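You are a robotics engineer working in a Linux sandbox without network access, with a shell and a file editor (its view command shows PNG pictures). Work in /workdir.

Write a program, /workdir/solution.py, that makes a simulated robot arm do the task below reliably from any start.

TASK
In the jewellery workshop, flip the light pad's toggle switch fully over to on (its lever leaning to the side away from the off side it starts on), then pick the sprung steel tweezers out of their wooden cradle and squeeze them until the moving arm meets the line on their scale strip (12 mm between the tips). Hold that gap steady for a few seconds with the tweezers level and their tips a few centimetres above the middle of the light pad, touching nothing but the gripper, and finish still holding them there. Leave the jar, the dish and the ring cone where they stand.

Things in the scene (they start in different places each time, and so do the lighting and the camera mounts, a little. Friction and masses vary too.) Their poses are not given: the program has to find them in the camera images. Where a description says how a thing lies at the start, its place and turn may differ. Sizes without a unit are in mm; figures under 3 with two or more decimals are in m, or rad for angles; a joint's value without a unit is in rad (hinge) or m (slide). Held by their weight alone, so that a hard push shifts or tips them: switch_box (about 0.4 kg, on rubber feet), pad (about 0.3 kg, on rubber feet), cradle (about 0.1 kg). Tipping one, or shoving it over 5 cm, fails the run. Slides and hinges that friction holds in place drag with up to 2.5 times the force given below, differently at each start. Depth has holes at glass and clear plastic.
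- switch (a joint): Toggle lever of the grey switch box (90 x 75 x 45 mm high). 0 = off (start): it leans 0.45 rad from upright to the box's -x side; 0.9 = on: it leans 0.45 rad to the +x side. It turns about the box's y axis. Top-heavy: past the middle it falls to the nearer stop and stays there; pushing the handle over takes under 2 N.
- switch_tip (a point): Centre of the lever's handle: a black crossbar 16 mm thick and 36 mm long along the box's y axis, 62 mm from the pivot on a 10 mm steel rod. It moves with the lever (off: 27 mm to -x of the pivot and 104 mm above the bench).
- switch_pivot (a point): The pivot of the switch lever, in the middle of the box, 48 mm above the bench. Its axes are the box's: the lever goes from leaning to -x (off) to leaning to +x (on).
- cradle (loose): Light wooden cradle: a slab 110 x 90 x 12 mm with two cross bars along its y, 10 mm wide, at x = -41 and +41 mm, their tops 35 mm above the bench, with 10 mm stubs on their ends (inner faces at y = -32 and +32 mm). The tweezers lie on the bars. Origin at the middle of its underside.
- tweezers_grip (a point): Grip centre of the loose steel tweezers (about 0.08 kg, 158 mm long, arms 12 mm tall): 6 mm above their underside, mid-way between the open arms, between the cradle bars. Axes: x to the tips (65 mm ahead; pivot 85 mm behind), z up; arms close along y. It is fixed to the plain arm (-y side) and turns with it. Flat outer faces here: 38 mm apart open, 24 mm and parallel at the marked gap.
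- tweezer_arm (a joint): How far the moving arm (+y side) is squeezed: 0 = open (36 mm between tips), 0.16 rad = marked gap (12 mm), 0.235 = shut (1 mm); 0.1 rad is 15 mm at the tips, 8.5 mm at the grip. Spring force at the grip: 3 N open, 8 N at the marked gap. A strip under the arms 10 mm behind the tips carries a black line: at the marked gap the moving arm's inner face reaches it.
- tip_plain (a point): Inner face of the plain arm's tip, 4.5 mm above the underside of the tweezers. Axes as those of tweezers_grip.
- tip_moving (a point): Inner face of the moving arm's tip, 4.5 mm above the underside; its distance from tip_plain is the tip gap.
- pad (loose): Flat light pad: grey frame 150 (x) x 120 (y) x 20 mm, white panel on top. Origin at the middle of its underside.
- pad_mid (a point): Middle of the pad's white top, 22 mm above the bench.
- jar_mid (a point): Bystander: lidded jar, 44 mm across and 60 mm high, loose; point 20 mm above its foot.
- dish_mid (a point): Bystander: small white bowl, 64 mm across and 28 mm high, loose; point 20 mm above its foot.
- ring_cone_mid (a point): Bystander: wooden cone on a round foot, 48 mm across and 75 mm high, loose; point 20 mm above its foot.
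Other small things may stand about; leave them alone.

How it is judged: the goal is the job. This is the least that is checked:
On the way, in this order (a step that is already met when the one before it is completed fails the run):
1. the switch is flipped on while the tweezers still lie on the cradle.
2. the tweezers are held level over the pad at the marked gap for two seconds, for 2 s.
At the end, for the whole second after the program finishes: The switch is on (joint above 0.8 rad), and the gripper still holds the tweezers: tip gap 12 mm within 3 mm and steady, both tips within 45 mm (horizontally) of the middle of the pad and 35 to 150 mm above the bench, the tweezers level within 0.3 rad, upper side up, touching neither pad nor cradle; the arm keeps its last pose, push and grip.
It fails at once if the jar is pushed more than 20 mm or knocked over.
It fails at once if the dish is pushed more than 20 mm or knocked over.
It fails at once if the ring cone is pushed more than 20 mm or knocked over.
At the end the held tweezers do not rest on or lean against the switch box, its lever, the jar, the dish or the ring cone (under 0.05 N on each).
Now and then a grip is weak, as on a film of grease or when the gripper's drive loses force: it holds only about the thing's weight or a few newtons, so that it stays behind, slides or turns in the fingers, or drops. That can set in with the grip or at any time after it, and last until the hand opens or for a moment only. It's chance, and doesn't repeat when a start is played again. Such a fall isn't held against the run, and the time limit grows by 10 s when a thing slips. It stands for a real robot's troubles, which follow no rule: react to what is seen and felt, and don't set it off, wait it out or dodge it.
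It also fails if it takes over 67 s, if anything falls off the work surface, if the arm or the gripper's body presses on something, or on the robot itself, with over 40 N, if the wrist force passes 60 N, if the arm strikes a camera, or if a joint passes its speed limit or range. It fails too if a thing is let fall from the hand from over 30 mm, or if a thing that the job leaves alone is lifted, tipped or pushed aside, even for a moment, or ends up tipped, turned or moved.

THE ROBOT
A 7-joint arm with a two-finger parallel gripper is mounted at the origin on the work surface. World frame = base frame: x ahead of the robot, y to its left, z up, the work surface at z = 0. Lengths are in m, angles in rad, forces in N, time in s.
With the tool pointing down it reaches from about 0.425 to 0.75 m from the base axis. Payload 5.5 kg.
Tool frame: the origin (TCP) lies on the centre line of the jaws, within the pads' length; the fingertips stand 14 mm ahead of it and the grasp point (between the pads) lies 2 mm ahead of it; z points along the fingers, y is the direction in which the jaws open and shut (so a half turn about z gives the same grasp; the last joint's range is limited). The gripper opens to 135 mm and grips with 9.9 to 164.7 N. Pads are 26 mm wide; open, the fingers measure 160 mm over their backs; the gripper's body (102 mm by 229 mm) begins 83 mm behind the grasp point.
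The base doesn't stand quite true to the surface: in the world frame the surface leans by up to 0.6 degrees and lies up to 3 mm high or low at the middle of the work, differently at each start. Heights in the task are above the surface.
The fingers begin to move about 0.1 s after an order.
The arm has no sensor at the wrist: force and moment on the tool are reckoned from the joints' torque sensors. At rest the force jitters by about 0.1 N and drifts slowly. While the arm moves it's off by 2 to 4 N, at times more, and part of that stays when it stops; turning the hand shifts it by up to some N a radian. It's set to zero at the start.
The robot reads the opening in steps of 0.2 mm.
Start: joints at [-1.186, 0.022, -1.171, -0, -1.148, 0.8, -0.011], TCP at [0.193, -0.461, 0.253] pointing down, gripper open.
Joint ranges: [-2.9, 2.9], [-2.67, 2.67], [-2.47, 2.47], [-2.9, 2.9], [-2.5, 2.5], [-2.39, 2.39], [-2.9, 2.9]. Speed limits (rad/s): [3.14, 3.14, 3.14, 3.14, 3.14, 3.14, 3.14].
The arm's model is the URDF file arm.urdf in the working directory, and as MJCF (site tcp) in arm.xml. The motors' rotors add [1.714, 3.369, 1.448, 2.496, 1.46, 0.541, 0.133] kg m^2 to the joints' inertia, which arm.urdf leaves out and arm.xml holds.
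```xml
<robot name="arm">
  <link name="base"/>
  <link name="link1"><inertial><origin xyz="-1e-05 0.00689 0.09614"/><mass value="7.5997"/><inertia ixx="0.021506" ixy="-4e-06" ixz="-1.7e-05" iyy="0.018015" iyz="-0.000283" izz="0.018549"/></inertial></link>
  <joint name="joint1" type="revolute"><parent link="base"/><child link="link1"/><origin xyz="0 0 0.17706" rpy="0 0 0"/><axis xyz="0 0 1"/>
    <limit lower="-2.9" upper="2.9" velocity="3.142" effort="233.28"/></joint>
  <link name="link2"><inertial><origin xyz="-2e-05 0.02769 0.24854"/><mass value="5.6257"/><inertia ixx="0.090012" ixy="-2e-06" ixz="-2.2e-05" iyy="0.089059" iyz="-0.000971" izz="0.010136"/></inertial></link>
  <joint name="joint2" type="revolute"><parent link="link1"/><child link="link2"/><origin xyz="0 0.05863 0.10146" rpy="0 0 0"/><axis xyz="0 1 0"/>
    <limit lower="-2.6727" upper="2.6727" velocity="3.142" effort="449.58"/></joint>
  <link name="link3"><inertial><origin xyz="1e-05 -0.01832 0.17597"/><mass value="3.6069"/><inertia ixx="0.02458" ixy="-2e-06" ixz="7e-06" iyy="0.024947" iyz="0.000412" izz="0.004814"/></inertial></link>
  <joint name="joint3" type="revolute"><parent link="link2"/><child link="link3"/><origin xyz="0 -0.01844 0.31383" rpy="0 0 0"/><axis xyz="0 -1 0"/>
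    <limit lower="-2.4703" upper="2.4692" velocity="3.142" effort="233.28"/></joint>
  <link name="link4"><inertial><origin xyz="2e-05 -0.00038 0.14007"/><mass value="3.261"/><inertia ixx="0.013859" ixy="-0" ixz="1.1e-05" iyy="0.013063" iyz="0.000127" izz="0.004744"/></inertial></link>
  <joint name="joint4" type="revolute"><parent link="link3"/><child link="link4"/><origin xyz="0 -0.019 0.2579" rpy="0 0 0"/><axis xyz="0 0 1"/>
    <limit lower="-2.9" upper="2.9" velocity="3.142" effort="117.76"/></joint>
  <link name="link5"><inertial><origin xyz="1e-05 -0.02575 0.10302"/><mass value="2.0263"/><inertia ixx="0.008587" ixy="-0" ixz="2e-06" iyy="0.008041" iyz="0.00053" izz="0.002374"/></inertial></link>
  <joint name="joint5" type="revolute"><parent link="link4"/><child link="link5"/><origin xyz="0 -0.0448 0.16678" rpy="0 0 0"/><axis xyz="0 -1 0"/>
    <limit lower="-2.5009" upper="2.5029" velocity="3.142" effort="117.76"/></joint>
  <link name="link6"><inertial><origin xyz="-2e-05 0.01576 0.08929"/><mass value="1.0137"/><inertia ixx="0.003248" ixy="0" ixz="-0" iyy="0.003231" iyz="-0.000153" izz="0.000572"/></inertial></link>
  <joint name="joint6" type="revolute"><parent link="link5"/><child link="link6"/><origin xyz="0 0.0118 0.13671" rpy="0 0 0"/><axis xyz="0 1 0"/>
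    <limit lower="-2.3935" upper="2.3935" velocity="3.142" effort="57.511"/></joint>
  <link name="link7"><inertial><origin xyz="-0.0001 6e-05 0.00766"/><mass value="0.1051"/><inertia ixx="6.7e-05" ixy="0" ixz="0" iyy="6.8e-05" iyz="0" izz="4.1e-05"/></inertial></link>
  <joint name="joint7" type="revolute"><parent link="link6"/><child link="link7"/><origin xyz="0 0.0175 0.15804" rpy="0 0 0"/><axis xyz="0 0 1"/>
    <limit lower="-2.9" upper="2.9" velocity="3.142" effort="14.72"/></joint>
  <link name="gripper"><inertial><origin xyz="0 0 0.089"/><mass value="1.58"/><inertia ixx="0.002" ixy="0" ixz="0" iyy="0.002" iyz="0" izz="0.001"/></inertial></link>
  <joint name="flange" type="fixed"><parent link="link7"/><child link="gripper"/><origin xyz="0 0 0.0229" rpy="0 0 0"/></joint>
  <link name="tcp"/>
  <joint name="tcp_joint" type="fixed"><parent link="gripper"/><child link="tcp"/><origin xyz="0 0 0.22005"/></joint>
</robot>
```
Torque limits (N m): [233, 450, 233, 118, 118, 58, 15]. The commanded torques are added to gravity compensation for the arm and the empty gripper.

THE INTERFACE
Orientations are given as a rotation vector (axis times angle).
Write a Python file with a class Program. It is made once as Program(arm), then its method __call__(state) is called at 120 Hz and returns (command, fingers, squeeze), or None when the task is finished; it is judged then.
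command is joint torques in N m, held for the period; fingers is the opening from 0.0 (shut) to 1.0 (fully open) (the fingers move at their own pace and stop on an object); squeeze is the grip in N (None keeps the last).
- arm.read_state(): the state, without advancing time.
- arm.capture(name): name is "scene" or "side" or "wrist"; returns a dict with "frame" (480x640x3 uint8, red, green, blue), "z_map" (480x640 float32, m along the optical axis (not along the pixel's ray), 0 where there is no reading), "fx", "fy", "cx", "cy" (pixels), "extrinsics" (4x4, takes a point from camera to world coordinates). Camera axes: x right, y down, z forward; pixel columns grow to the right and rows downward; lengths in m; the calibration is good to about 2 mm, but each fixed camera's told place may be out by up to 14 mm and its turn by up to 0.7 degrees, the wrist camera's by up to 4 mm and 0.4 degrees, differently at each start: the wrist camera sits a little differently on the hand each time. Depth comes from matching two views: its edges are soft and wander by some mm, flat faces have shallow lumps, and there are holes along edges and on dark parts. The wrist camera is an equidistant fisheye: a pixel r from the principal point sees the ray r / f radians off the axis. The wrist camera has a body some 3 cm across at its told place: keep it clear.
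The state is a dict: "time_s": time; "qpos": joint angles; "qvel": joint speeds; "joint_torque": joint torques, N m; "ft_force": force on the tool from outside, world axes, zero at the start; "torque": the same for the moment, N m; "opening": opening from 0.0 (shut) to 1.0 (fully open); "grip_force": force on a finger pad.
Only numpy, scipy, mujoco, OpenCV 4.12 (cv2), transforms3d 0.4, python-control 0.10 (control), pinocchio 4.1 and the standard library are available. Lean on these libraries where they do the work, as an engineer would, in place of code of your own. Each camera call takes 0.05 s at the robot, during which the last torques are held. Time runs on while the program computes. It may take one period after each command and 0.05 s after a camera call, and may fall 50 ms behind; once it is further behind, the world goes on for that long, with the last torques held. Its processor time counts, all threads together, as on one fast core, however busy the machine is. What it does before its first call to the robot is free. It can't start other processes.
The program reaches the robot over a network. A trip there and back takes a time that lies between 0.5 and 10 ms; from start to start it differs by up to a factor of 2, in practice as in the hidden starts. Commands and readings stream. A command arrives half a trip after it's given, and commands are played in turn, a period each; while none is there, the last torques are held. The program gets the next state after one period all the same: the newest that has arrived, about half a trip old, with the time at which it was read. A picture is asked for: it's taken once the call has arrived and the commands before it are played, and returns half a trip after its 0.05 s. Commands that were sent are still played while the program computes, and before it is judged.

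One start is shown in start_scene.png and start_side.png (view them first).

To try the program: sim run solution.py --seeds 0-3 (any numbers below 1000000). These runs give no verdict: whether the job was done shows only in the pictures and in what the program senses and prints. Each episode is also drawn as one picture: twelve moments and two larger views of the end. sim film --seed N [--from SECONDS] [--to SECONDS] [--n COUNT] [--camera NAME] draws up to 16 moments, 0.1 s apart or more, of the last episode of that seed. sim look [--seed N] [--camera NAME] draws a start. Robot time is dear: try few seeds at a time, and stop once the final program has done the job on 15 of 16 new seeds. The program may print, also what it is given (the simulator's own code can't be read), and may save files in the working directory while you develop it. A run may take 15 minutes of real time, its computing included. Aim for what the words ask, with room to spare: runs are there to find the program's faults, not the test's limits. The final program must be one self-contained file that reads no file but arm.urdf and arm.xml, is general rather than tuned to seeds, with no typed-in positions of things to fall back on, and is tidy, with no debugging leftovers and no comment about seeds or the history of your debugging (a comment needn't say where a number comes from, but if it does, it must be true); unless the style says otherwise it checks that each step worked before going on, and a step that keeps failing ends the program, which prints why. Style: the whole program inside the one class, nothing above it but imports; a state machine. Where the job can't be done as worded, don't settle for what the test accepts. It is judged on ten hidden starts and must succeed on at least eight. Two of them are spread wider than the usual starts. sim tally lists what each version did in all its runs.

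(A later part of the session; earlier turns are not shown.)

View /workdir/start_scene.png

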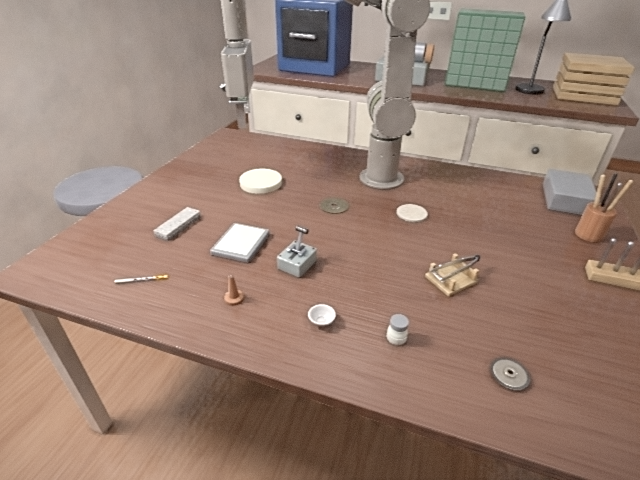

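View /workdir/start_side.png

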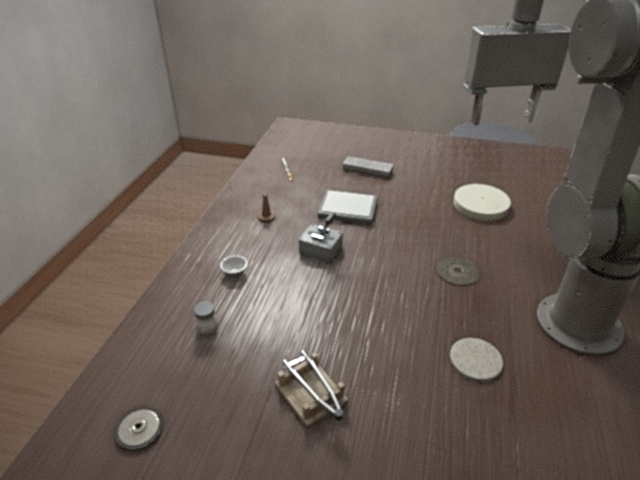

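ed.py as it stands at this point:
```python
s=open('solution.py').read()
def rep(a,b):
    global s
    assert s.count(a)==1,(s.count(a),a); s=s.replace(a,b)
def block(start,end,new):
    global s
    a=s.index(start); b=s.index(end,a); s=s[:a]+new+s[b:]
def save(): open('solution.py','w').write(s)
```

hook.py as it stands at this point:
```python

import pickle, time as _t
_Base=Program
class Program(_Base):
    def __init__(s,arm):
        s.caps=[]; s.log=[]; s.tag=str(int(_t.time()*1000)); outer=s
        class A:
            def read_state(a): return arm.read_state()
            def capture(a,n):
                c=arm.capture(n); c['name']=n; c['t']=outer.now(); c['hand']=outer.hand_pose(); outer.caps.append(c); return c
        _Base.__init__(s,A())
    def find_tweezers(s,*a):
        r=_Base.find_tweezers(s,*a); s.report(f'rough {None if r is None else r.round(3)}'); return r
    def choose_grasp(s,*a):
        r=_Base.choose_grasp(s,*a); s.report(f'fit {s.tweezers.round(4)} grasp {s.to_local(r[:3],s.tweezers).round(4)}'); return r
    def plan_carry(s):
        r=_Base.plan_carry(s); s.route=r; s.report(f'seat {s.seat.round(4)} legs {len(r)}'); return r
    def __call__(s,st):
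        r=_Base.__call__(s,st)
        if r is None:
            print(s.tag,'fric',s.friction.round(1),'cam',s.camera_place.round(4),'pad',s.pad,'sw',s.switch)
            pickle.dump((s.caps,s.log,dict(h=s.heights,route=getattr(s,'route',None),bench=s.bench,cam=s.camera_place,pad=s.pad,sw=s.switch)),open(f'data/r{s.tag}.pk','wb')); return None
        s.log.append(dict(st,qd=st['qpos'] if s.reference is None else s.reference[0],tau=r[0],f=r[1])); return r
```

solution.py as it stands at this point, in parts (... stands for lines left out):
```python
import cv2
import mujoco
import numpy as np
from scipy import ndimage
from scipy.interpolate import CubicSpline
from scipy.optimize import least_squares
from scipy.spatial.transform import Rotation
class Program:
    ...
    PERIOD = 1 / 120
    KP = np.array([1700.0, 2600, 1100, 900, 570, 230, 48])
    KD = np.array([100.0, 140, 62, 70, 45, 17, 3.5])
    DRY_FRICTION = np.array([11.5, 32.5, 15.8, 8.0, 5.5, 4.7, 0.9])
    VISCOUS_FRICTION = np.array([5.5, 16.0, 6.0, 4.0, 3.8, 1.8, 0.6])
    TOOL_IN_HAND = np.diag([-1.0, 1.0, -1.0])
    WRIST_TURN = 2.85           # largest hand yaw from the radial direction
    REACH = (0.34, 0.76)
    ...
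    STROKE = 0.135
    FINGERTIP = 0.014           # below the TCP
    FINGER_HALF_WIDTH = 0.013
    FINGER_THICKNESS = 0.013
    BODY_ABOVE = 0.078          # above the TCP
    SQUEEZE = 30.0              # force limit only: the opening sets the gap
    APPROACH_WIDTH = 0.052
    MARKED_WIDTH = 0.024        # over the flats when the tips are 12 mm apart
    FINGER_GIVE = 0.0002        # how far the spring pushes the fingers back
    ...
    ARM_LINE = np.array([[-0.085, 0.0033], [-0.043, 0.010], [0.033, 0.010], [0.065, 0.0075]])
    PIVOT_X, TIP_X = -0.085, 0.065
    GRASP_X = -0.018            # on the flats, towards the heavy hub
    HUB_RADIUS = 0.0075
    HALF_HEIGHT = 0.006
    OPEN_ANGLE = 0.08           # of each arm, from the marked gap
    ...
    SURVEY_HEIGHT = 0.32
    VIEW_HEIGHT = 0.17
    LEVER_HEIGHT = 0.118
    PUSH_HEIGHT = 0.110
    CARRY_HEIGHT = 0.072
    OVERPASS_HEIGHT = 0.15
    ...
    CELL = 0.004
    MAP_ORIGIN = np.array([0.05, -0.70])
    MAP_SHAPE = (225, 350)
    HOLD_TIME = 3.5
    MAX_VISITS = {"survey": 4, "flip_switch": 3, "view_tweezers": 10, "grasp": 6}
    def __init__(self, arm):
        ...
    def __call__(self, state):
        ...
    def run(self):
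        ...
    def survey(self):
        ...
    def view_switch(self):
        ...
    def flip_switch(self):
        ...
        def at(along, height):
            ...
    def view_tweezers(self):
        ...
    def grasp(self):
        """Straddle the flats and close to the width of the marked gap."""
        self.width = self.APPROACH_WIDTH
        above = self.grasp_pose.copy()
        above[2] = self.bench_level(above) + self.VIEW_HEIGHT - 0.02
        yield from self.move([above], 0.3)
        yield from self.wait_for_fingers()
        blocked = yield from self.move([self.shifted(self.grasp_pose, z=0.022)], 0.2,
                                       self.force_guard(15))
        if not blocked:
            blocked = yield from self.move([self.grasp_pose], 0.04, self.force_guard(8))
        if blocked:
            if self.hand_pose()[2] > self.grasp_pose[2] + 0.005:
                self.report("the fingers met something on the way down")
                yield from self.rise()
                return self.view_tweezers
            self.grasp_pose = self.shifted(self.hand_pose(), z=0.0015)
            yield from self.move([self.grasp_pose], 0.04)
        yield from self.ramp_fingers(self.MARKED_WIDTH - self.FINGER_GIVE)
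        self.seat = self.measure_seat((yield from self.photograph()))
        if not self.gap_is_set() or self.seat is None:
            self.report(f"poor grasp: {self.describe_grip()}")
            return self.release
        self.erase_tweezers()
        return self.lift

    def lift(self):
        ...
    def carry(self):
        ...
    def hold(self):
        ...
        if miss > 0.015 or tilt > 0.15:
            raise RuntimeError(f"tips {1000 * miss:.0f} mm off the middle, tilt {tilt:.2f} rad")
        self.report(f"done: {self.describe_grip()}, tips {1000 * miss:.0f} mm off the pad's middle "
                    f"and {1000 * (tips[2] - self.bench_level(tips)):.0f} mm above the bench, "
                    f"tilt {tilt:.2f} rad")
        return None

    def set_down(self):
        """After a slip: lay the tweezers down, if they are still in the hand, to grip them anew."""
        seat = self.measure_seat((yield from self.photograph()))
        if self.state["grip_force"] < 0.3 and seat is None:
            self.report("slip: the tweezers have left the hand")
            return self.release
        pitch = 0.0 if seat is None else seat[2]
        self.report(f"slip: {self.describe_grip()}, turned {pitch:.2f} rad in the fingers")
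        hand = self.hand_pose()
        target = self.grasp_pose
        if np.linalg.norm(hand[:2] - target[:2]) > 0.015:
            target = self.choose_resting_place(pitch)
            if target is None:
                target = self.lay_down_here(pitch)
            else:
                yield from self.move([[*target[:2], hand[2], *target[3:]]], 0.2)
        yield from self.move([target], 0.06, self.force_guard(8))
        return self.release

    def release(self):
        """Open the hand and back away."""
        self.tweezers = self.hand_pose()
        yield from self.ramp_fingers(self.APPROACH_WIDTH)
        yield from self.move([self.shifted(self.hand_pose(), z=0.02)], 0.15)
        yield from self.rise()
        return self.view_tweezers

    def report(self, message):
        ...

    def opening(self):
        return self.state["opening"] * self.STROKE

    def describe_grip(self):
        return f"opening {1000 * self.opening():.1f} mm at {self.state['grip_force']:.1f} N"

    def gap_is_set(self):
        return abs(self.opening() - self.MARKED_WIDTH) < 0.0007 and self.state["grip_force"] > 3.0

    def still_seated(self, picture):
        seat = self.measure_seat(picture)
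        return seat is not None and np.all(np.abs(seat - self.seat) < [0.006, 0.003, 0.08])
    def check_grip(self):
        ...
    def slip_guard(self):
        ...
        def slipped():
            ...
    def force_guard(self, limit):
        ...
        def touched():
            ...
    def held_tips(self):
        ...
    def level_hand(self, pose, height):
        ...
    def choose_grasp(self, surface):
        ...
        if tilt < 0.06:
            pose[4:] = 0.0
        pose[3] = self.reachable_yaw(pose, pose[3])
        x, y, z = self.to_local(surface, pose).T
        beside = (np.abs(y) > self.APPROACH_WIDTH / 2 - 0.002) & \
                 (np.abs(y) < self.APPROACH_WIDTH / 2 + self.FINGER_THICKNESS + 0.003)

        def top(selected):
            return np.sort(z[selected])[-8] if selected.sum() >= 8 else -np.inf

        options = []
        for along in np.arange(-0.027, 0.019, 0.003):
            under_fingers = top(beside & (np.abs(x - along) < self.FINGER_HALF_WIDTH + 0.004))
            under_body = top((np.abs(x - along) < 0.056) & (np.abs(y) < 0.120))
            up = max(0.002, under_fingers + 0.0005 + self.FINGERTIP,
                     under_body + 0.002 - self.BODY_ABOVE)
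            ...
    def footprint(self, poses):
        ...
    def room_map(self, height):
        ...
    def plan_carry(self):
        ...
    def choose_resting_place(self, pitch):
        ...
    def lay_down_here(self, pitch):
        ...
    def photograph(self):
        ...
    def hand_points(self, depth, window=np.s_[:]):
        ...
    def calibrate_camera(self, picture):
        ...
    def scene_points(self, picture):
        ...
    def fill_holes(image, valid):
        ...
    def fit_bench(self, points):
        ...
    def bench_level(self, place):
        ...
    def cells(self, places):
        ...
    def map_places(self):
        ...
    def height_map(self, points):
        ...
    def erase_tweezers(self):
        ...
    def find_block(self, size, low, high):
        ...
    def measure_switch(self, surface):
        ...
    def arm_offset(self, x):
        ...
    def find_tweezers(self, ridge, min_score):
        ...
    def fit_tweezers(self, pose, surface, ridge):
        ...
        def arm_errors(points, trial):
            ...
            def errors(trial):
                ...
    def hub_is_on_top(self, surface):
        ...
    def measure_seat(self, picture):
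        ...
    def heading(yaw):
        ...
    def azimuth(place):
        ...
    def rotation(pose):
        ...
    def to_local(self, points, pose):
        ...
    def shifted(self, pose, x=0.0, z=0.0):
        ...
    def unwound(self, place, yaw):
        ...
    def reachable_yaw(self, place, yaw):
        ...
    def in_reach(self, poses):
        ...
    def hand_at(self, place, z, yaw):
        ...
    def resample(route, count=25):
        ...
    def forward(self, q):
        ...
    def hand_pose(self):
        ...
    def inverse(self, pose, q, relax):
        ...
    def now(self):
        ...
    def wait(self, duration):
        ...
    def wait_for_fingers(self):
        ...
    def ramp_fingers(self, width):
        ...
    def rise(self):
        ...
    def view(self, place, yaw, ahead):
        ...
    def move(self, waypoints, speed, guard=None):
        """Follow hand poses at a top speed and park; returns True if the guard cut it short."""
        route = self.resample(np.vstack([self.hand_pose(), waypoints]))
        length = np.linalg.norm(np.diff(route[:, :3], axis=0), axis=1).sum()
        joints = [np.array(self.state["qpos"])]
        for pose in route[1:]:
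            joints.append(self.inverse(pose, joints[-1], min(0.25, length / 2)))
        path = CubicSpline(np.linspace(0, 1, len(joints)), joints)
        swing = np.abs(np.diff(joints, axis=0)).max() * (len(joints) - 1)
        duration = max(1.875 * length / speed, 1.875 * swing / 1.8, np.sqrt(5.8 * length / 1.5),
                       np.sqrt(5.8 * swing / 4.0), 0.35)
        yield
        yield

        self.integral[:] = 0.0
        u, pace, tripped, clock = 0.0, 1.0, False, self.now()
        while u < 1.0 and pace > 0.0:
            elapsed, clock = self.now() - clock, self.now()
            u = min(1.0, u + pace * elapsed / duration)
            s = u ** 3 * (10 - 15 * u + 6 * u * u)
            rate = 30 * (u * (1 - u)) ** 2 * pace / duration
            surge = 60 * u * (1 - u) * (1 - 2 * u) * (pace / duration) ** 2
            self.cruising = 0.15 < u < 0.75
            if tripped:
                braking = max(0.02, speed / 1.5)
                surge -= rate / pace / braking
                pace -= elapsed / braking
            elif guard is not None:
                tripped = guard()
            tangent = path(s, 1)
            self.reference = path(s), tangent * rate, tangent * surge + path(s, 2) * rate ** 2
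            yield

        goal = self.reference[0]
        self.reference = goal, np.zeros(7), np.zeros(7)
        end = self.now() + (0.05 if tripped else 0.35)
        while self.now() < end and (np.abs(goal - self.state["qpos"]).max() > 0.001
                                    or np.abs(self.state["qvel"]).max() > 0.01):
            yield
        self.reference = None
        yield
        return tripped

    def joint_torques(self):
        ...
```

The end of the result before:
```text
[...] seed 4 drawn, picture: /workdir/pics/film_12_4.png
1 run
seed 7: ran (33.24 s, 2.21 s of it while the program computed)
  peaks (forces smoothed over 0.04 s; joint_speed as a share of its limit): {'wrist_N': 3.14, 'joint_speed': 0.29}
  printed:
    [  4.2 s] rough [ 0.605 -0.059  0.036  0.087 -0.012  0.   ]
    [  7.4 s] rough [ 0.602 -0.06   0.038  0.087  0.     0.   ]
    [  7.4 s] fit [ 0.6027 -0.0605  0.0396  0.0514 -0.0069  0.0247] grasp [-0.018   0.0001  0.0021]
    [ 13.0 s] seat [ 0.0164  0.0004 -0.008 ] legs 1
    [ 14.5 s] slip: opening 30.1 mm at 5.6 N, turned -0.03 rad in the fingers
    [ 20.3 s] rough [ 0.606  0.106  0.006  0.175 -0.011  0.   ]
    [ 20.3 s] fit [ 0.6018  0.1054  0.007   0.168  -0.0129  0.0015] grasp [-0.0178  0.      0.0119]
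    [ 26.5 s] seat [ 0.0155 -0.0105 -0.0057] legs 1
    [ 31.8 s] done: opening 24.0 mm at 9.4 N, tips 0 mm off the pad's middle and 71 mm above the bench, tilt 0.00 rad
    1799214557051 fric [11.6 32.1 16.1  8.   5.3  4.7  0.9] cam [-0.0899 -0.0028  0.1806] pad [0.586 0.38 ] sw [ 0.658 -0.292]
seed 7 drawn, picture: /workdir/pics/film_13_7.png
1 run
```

```bash
cd /workdir; ls -la data | tail -4; rm data/r1799214487055.pk; sim film --seed 2 --from 14.8 --to 21 --n 16 --camera side;  sim film --seed 2 --from 23 --to 30.5 --n 16 --camera wrist
```

```text
-rw-r--r-- 1 agent agent 14475998 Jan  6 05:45 r1799214325906.pk
-rw-r--r-- 1 agent agent 67108864 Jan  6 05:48 r1799214487055.pk
-rw-r--r-- 1 agent agent 60545446 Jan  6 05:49 r1799214528298.pk
-rw-r--r-- 1 agent agent 65064391 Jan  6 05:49 r1799214557051.pk
picture: /workdir/pics/part_0_2.png
picture: /workdir/pics/part_1_2.png
```

View /workdir/pics/part_0_2.png

View /workdir/pics/part_1_2.png

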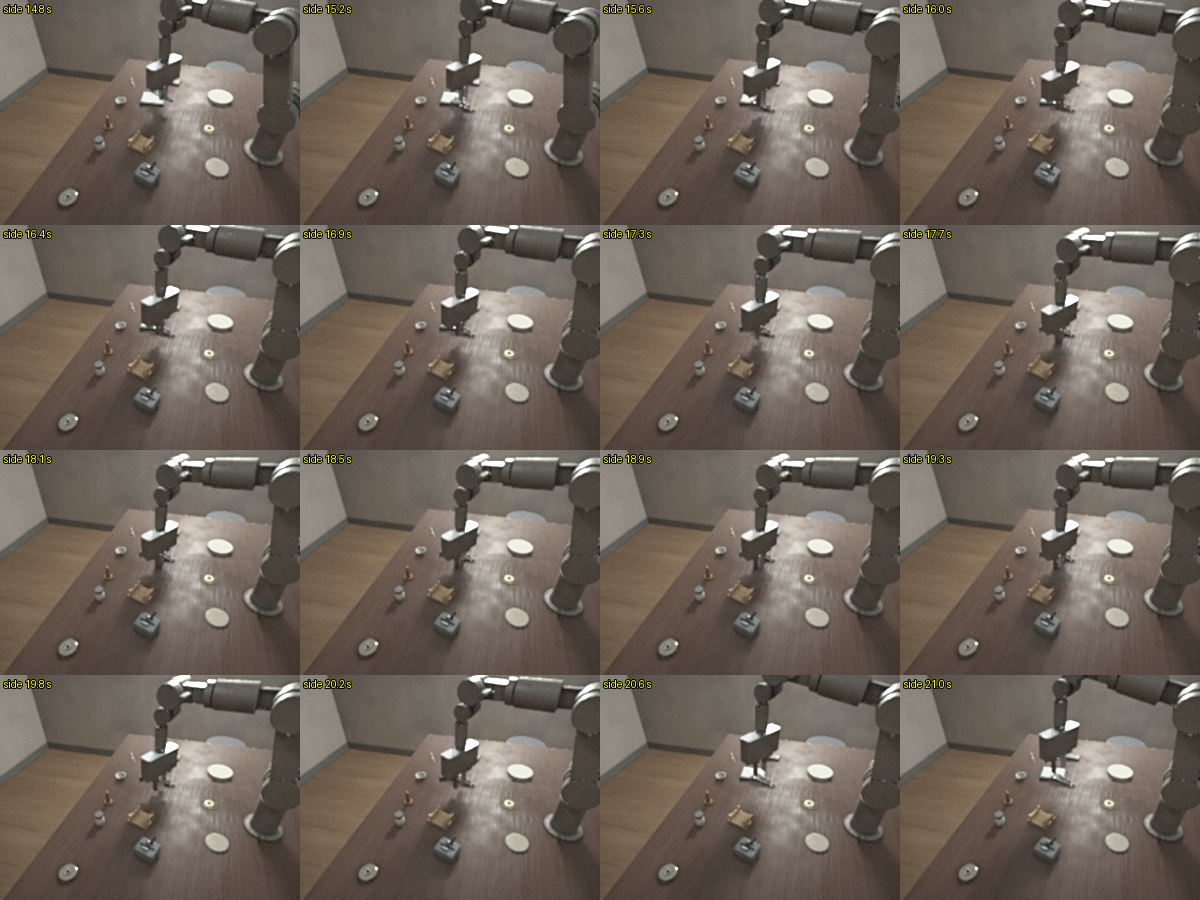

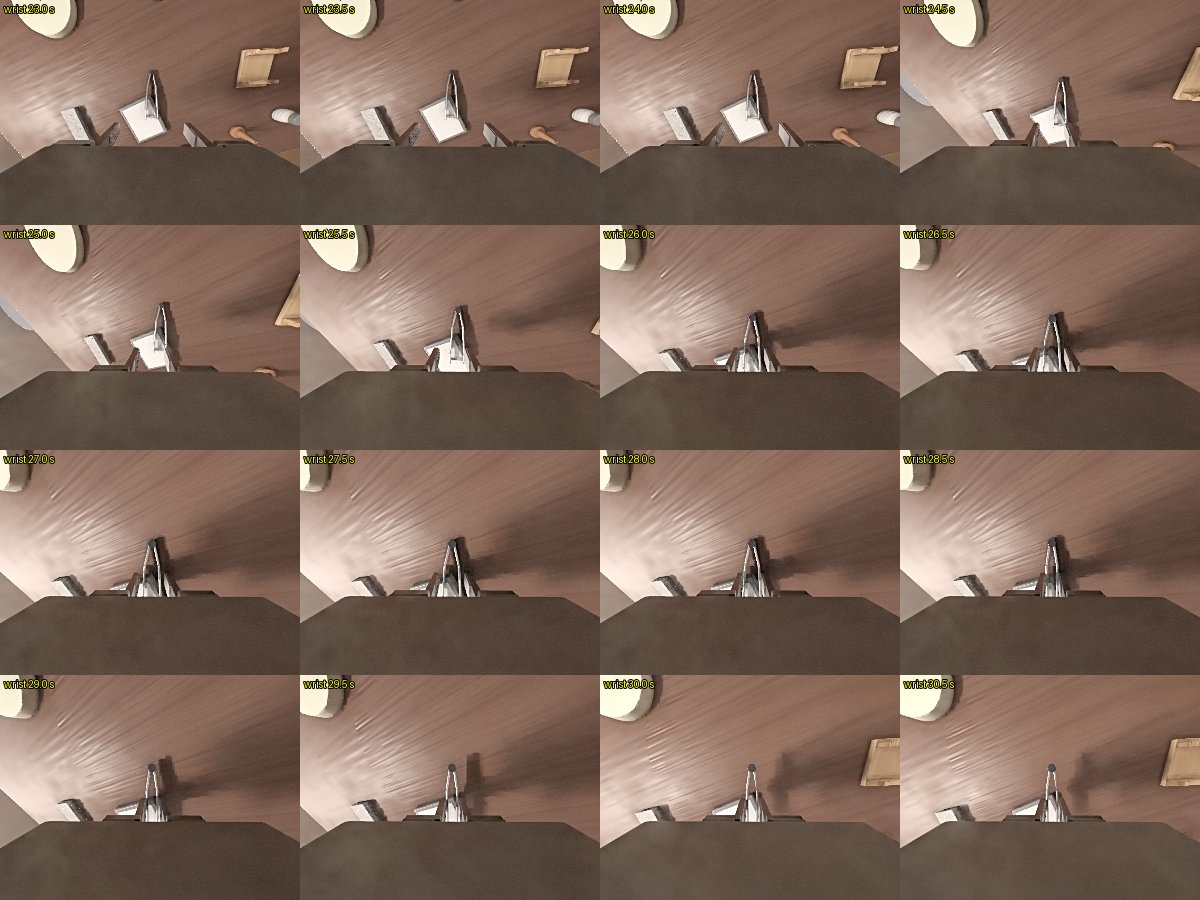

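```bash
cd /workdir; python - <<'E'
from ed import *
block("    def set_down(self)","    def release",'''    def set_down(self):
        """After a slip: lay the tweezers down, if they are still in the hand, to grip them anew."""
        yield from self.wait(0.15)
        seat = self.measure_seat((yield from self.photograph()))
        if self.hand_is_empty():
            self.report("slip: the tweezers have left the hand")
            return self.release
        pitch = 0.0 if seat is None else seat[2]
        self.report(f"slip: {self.describe_grip()}, turned {pitch:.2f} rad in the fingers")
        hand = self.hand_pose()
        target = self.grasp_pose
        if np.linalg.norm(hand[:2] - target[:2]) > 0.015:
            target = self.choose_resting_place(pitch)
            if target is None:
                target = self.lay_down_here(pitch)
            elif (yield from self.move([[*target[:2], hand[2], *target[3:]]], 0.2, self.hand_is_empty)):
                return self.release
        touched = self.force_guard(8)
        yield from self.move([target], 0.04, lambda: touched() or self.hand_is_empty())
        return self.release

''')
rep('''    def gap_is_set(self):''','''    def hand_is_empty(self):
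        return self.state["grip_force"] < 0.15

    def gap_is_set(self):''')
rep('''            elif guard is not None:
                tripped = guard()
''','''            elif guard is not None and guard():
                tripped = True
                if speed <= 0.2:        # joint friction stops a slow move soonest
                    self.reference = None
                    yield from self.wait(0.15)
                    return True
''')
rep("braking = max(0.02, speed / 1.5)","braking = speed / 1.5")
rep("self.move([self.grasp_pose], 0.04, self.force_guard(8))","self.move([self.grasp_pose], 0.03, self.force_guard(8))")
rep("self.grasp_pose[2] + 0.005","self.grasp_pose[2] + 0.006")
rep('''        def top(selected):
            return np.sort(z[selected])[-8] if''','''        def top(selected):
            """Highest level among some points, less the depth noise."""
            return np.sort(z[selected])[-8] - 0.002 if''')
rep("under_body + 0.002 -","under_body + 0.005 -")
save()
h=open('hook.py').read()
h=h.replace("outer.caps.append(c); return c","outer.caps.append(c); return c").replace("pickle.dump((s.caps,","keep=[c for c in s.caps if c['hand'][2]>.12][:12]+[c for c in s.caps if c['hand'][2]<=.12][-60:][::2]; keep.sort(key=lambda c:c['t']); keep=[dict(c,frame=c['frame'][::2,::2].copy()) for c in keep][:38]\n            pickle.dump((keep,")
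open('hook.py','w').write(h)
E
cat > turn.py <<'E'

_B4=Program
class Program(_B4):
    n=0
    def choose_grasp(s,S):
        g=_B4.choose_grasp(s,S)
        if s.n==0: g[4]+=TURN
        s.n+=1; return g
    def hold(s):
        if s.n==1:
            h=s.hand_pose(); h[4]=0; yield from s.move([h],.1)
            s.seat[2]=0
        return (yield from _B4.hold(s))
E
. ./mk.sh; mk a hold 0.5 41 0.3; mk d lift -1 40 99;  mk e carry 0.55 41 0.3
(cat solution.py hook.py fault.py turn.py; echo "WHEN,TURN='no',0.5") > f_t.py
sim run f_a.py --seeds 5-6; sim run f_t.py --seeds 7; sim run f_d.py --seeds 8; sim run f_e.py --seeds 1
```

```text
seed 5: ran (31.37 s, 1.82 s of it while the program computed)
  peaks (forces smoothed over 0.04 s; joint_speed as a share of its limit): {'wrist_N': 11.43, 'joint_speed': 0.38}
  printed:
    [  4.2 s] rough [ 0.499  0.2    0.033 -0.262 -0.005  0.   ]
    [  7.0 s] rough [ 0.5    0.199  0.036 -0.262  0.     0.   ]
    [  7.0 s] fit [ 0.5044  0.1982  0.037  -0.2533  0.0027  0.0171] grasp [-0.018  0.     0.002]
    [ 12.6 s] seat [ 0.0167  0.0004 -0.0062] legs 1
    [ 14.8 s] slip: the tweezers have left the hand
    [ 17.8 s] rough [ 0.374  0.105  0.017 -0.96  -0.155  0.   ]
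    [ 17.8 s] fit [ 0.3733  0.1082  0.0183 -0.971  -0.1543  0.1626] grasp [-0.024  -0.      0.0046]
    [ 25.2 s] seat [ 0.0227 -0.0071  0.0026] legs 1
    [ 30.0 s] done: opening 24.0 mm at 10.4 N, tips 0 mm off the pad's middle and 73 mm above the bench, tilt 0.00 rad
    1799214635521 fric [11.3 28.9 16.   8.4  5.3  4.7  0.9] cam [-0.0869 -0.005   0.1806] pad [0.462 0.064] sw [ 0.418 -0.208]
seed 6: ran (20.97 s, 2.09 s of it while the program computed)
  peaks (forces smoothed over 0.04 s; joint_speed as a share of its limit): {'wrist_N': 2.96, 'joint_speed': 0.29}
  printed:
    [  4.2 s] rough [0.511 0.24  0.04  0.087 0.003 0.   ]
    [  6.8 s] rough [0.512 0.239 0.043 0.087 0.001 0.   ]
    [  6.8 s] fit [0.5133 0.2387 0.0442 0.0564 0.002  0.0166] grasp [-0.018  0.     0.002]
    [ 12.6 s] seat [ 0.0157 -0.0005  0.009 ] legs 1
    [ 15.4 s] slip: the tweezers have left the hand
    [ 19.1 s] rough [ 0.645  0.027  0.018 -0.087 -0.081  0.   ]
    [ 19.1 s] giving up in step 'view_tweezers': there is no room for the hand around the tweezers
    1799214635531 fric [11.5 32.7 15.6  8.   5.3  4.7  0.9] cam [-0.0896 -0.0049  0.1806] pad [ 0.694 -0.044] sw [ 0.45  -0.228]
seed 5 drawn, picture: /workdir/pics/film_15_5.png
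seed 6 drawn, picture: /workdir/pics/film_15_6.png
2 run
seed 7: stopped at 67.00 s: out of time (67.0 s, 3.49 s of it while the program computed)
  peaks (forces smoothed over 0.04 s; joint_speed as a share of its limit): {'wrist_N': 23.71, 'joint_speed': 0.39}
  printed:
    [  4.2 s] rough [ 0.605 -0.059  0.036  0.087 -0.012  0.   ]
    [  7.4 s] rough [ 0.599 -0.06   0.038  0.087 -0.002  0.   ]
    [  7.4 s] fit [ 0.6028 -0.0605  0.0396  0.0518 -0.0068  0.0246] grasp [-0.018   0.0001  0.0021]
    [ 14.2 s] seat [ 0.013   0.0098 -0.5298] legs 1
    [ 18.7 s] slip: opening 24.0 mm at 9.4 N, turned -0.52 rad in the fingers
    [ 23.6 s] rough [ 0.514  0.353  0.03   0.262 -0.26   0.   ]
    [ 23.6 s] fit [ 0.5144  0.354   0.0311  0.2368 -0.2541  0.1581] grasp [-0.018  0.     0.002]
    [ 29.4 s] poor grasp: opening 32.3 mm at 25.1 N
    [ 33.1 s] rough [ 0.514  0.354  0.029  0.262 -0.247  0.   ]
    [ 33.1 s] fit [ 0.5137  0.3538  0.0301  0.2392 -0.2519  0.033 ] grasp [-0.018 -0.     0.002]
    [ 38.4 s] poor grasp: opening 31.7 mm at 23.9 N
    [ 42.1 s] rough [ 0.513  0.354  0.029  0.262 -0.242  0.   ]
    [ 42.1 s] fit [ 0.5121  0.3534  0.0297  0.2346 -0.2488  0.0154] grasp [-0.018  0.     0.002]
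    [ 47.7 s] poor grasp: opening 27.4 mm at 24.5 N
    [ 51.4 s] rough [ 0.512  0.354  0.029  0.262 -0.246  0.   ]
    [ 51.4 s] fit [ 0.5124  0.354   0.0299  0.2438 -0.2518  0.0046] grasp [-0.018  0.     0.002]
    [ 56.6 s] poor grasp: opening 28.5 mm at 24.7 N
    [ 60.2 s] rough [ 0.509  0.354  0.028  0.262 -0.244  0.   ]
    [ 60.2 s] fit [ 0.5122  0.3541  0.0297  0.2493 -0.2463  0.0074] grasp [-0.018 -0.     0.002]
    [ 65.7 s] poor grasp: opening 27.9 mm at 24.9 N
seed 7 drawn, picture: /workdir/pics/film_16_7.png
1 run
seed 8: ran (28.44 s, 1.82 s of it while the program computed)
  peaks (forces smoothed over 0.04 s; joint_speed as a share of its limit): {'wrist_N': 4.31, 'joint_speed': 0.29}
  printed:
    [  4.2 s] rough [ 0.509 -0.231  0.035 -0.262 -0.004  0.   ]
    [  7.8 s] rough [ 0.51  -0.23   0.039 -0.175 -0.006  0.   ]
    [  7.8 s] fit [ 0.5088 -0.2296  0.0399 -0.2105 -0.0075 -0.0124] grasp [-0.018  -0.      0.0021]
    [ 12.9 s] slip: the tweezers have left the hand
    [ 16.7 s] rough [ 0.507 -0.228  0.038 -0.175  0.001  0.   ]
    [ 16.7 s] fit [ 0.508  -0.2286  0.0395 -0.2112 -0.0035 -0.0152] grasp [-0.018  -0.      0.0021]
    [ 22.4 s] seat [ 0.018  -0.0002 -0.003 ] legs 1
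    [ 27.1 s] done: opening 24.0 mm at 9.3 N, tips 0 mm off the pad's middle and 72 mm above the bench, tilt 0.00 rad
    1799214724611 fric [11.4 31.6 15.6  8.   5.3  4.6  0.9] cam [-0.0905 -0.0024  0.1806] pad [ 0.558 -0.06 ] sw [0.518 0.38 ]
seed 8 drawn, picture: /workdir/pics/film_17_8.png
1 run
seed 1: ran (35.28 s, 1.94 s of it while the program computed)
  peaks (forces smoothed over 0.04 s; joint_speed as a share of its limit): {'wrist_N': 3.05, 'joint_speed': 0.37}
  printed:
    [  4.2 s] rough [ 0.585 -0.256  0.037 -0.262  0.012  0.   ]
    [  8.0 s] rough [ 0.589 -0.258  0.039 -0.262  0.003  0.   ]
    [  8.0 s] fit [ 0.5904 -0.2579  0.0398 -0.2525  0.0061  0.0097] grasp [-0.018   0.      0.0019]
    [ 13.6 s] seat [ 0.0161  0.0004 -0.0173] legs 1
    [ 14.8 s] slip: the tweezers have left the hand
    [ 18.4 s] rough [ 0.509 -0.235  0.03  -0.524 -0.239  0.   ]
    [ 18.4 s] fit [ 0.5062 -0.2327  0.0303 -0.511  -0.2445  0.0454] grasp [-0.018 -0.     0.002]
    [ 26.2 s] seat [ 0.0147 -0.0012 -0.0132] legs 1
    [ 33.9 s] done: opening 24.0 mm at 9.5 N, tips 0 mm off the pad's middle and 73 mm above the bench, tilt 0.00 rad
    1799214752168 fric [11.4 31.4 16.2  8.   5.4  4.7  0.9] cam [-0.0908 -0.001   0.1806] pad [0.614 0.248] sw [ 0.626 -0.116]
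seed 1 drawn, picture: /workdir/pics/film_18_1.png
1 run
```

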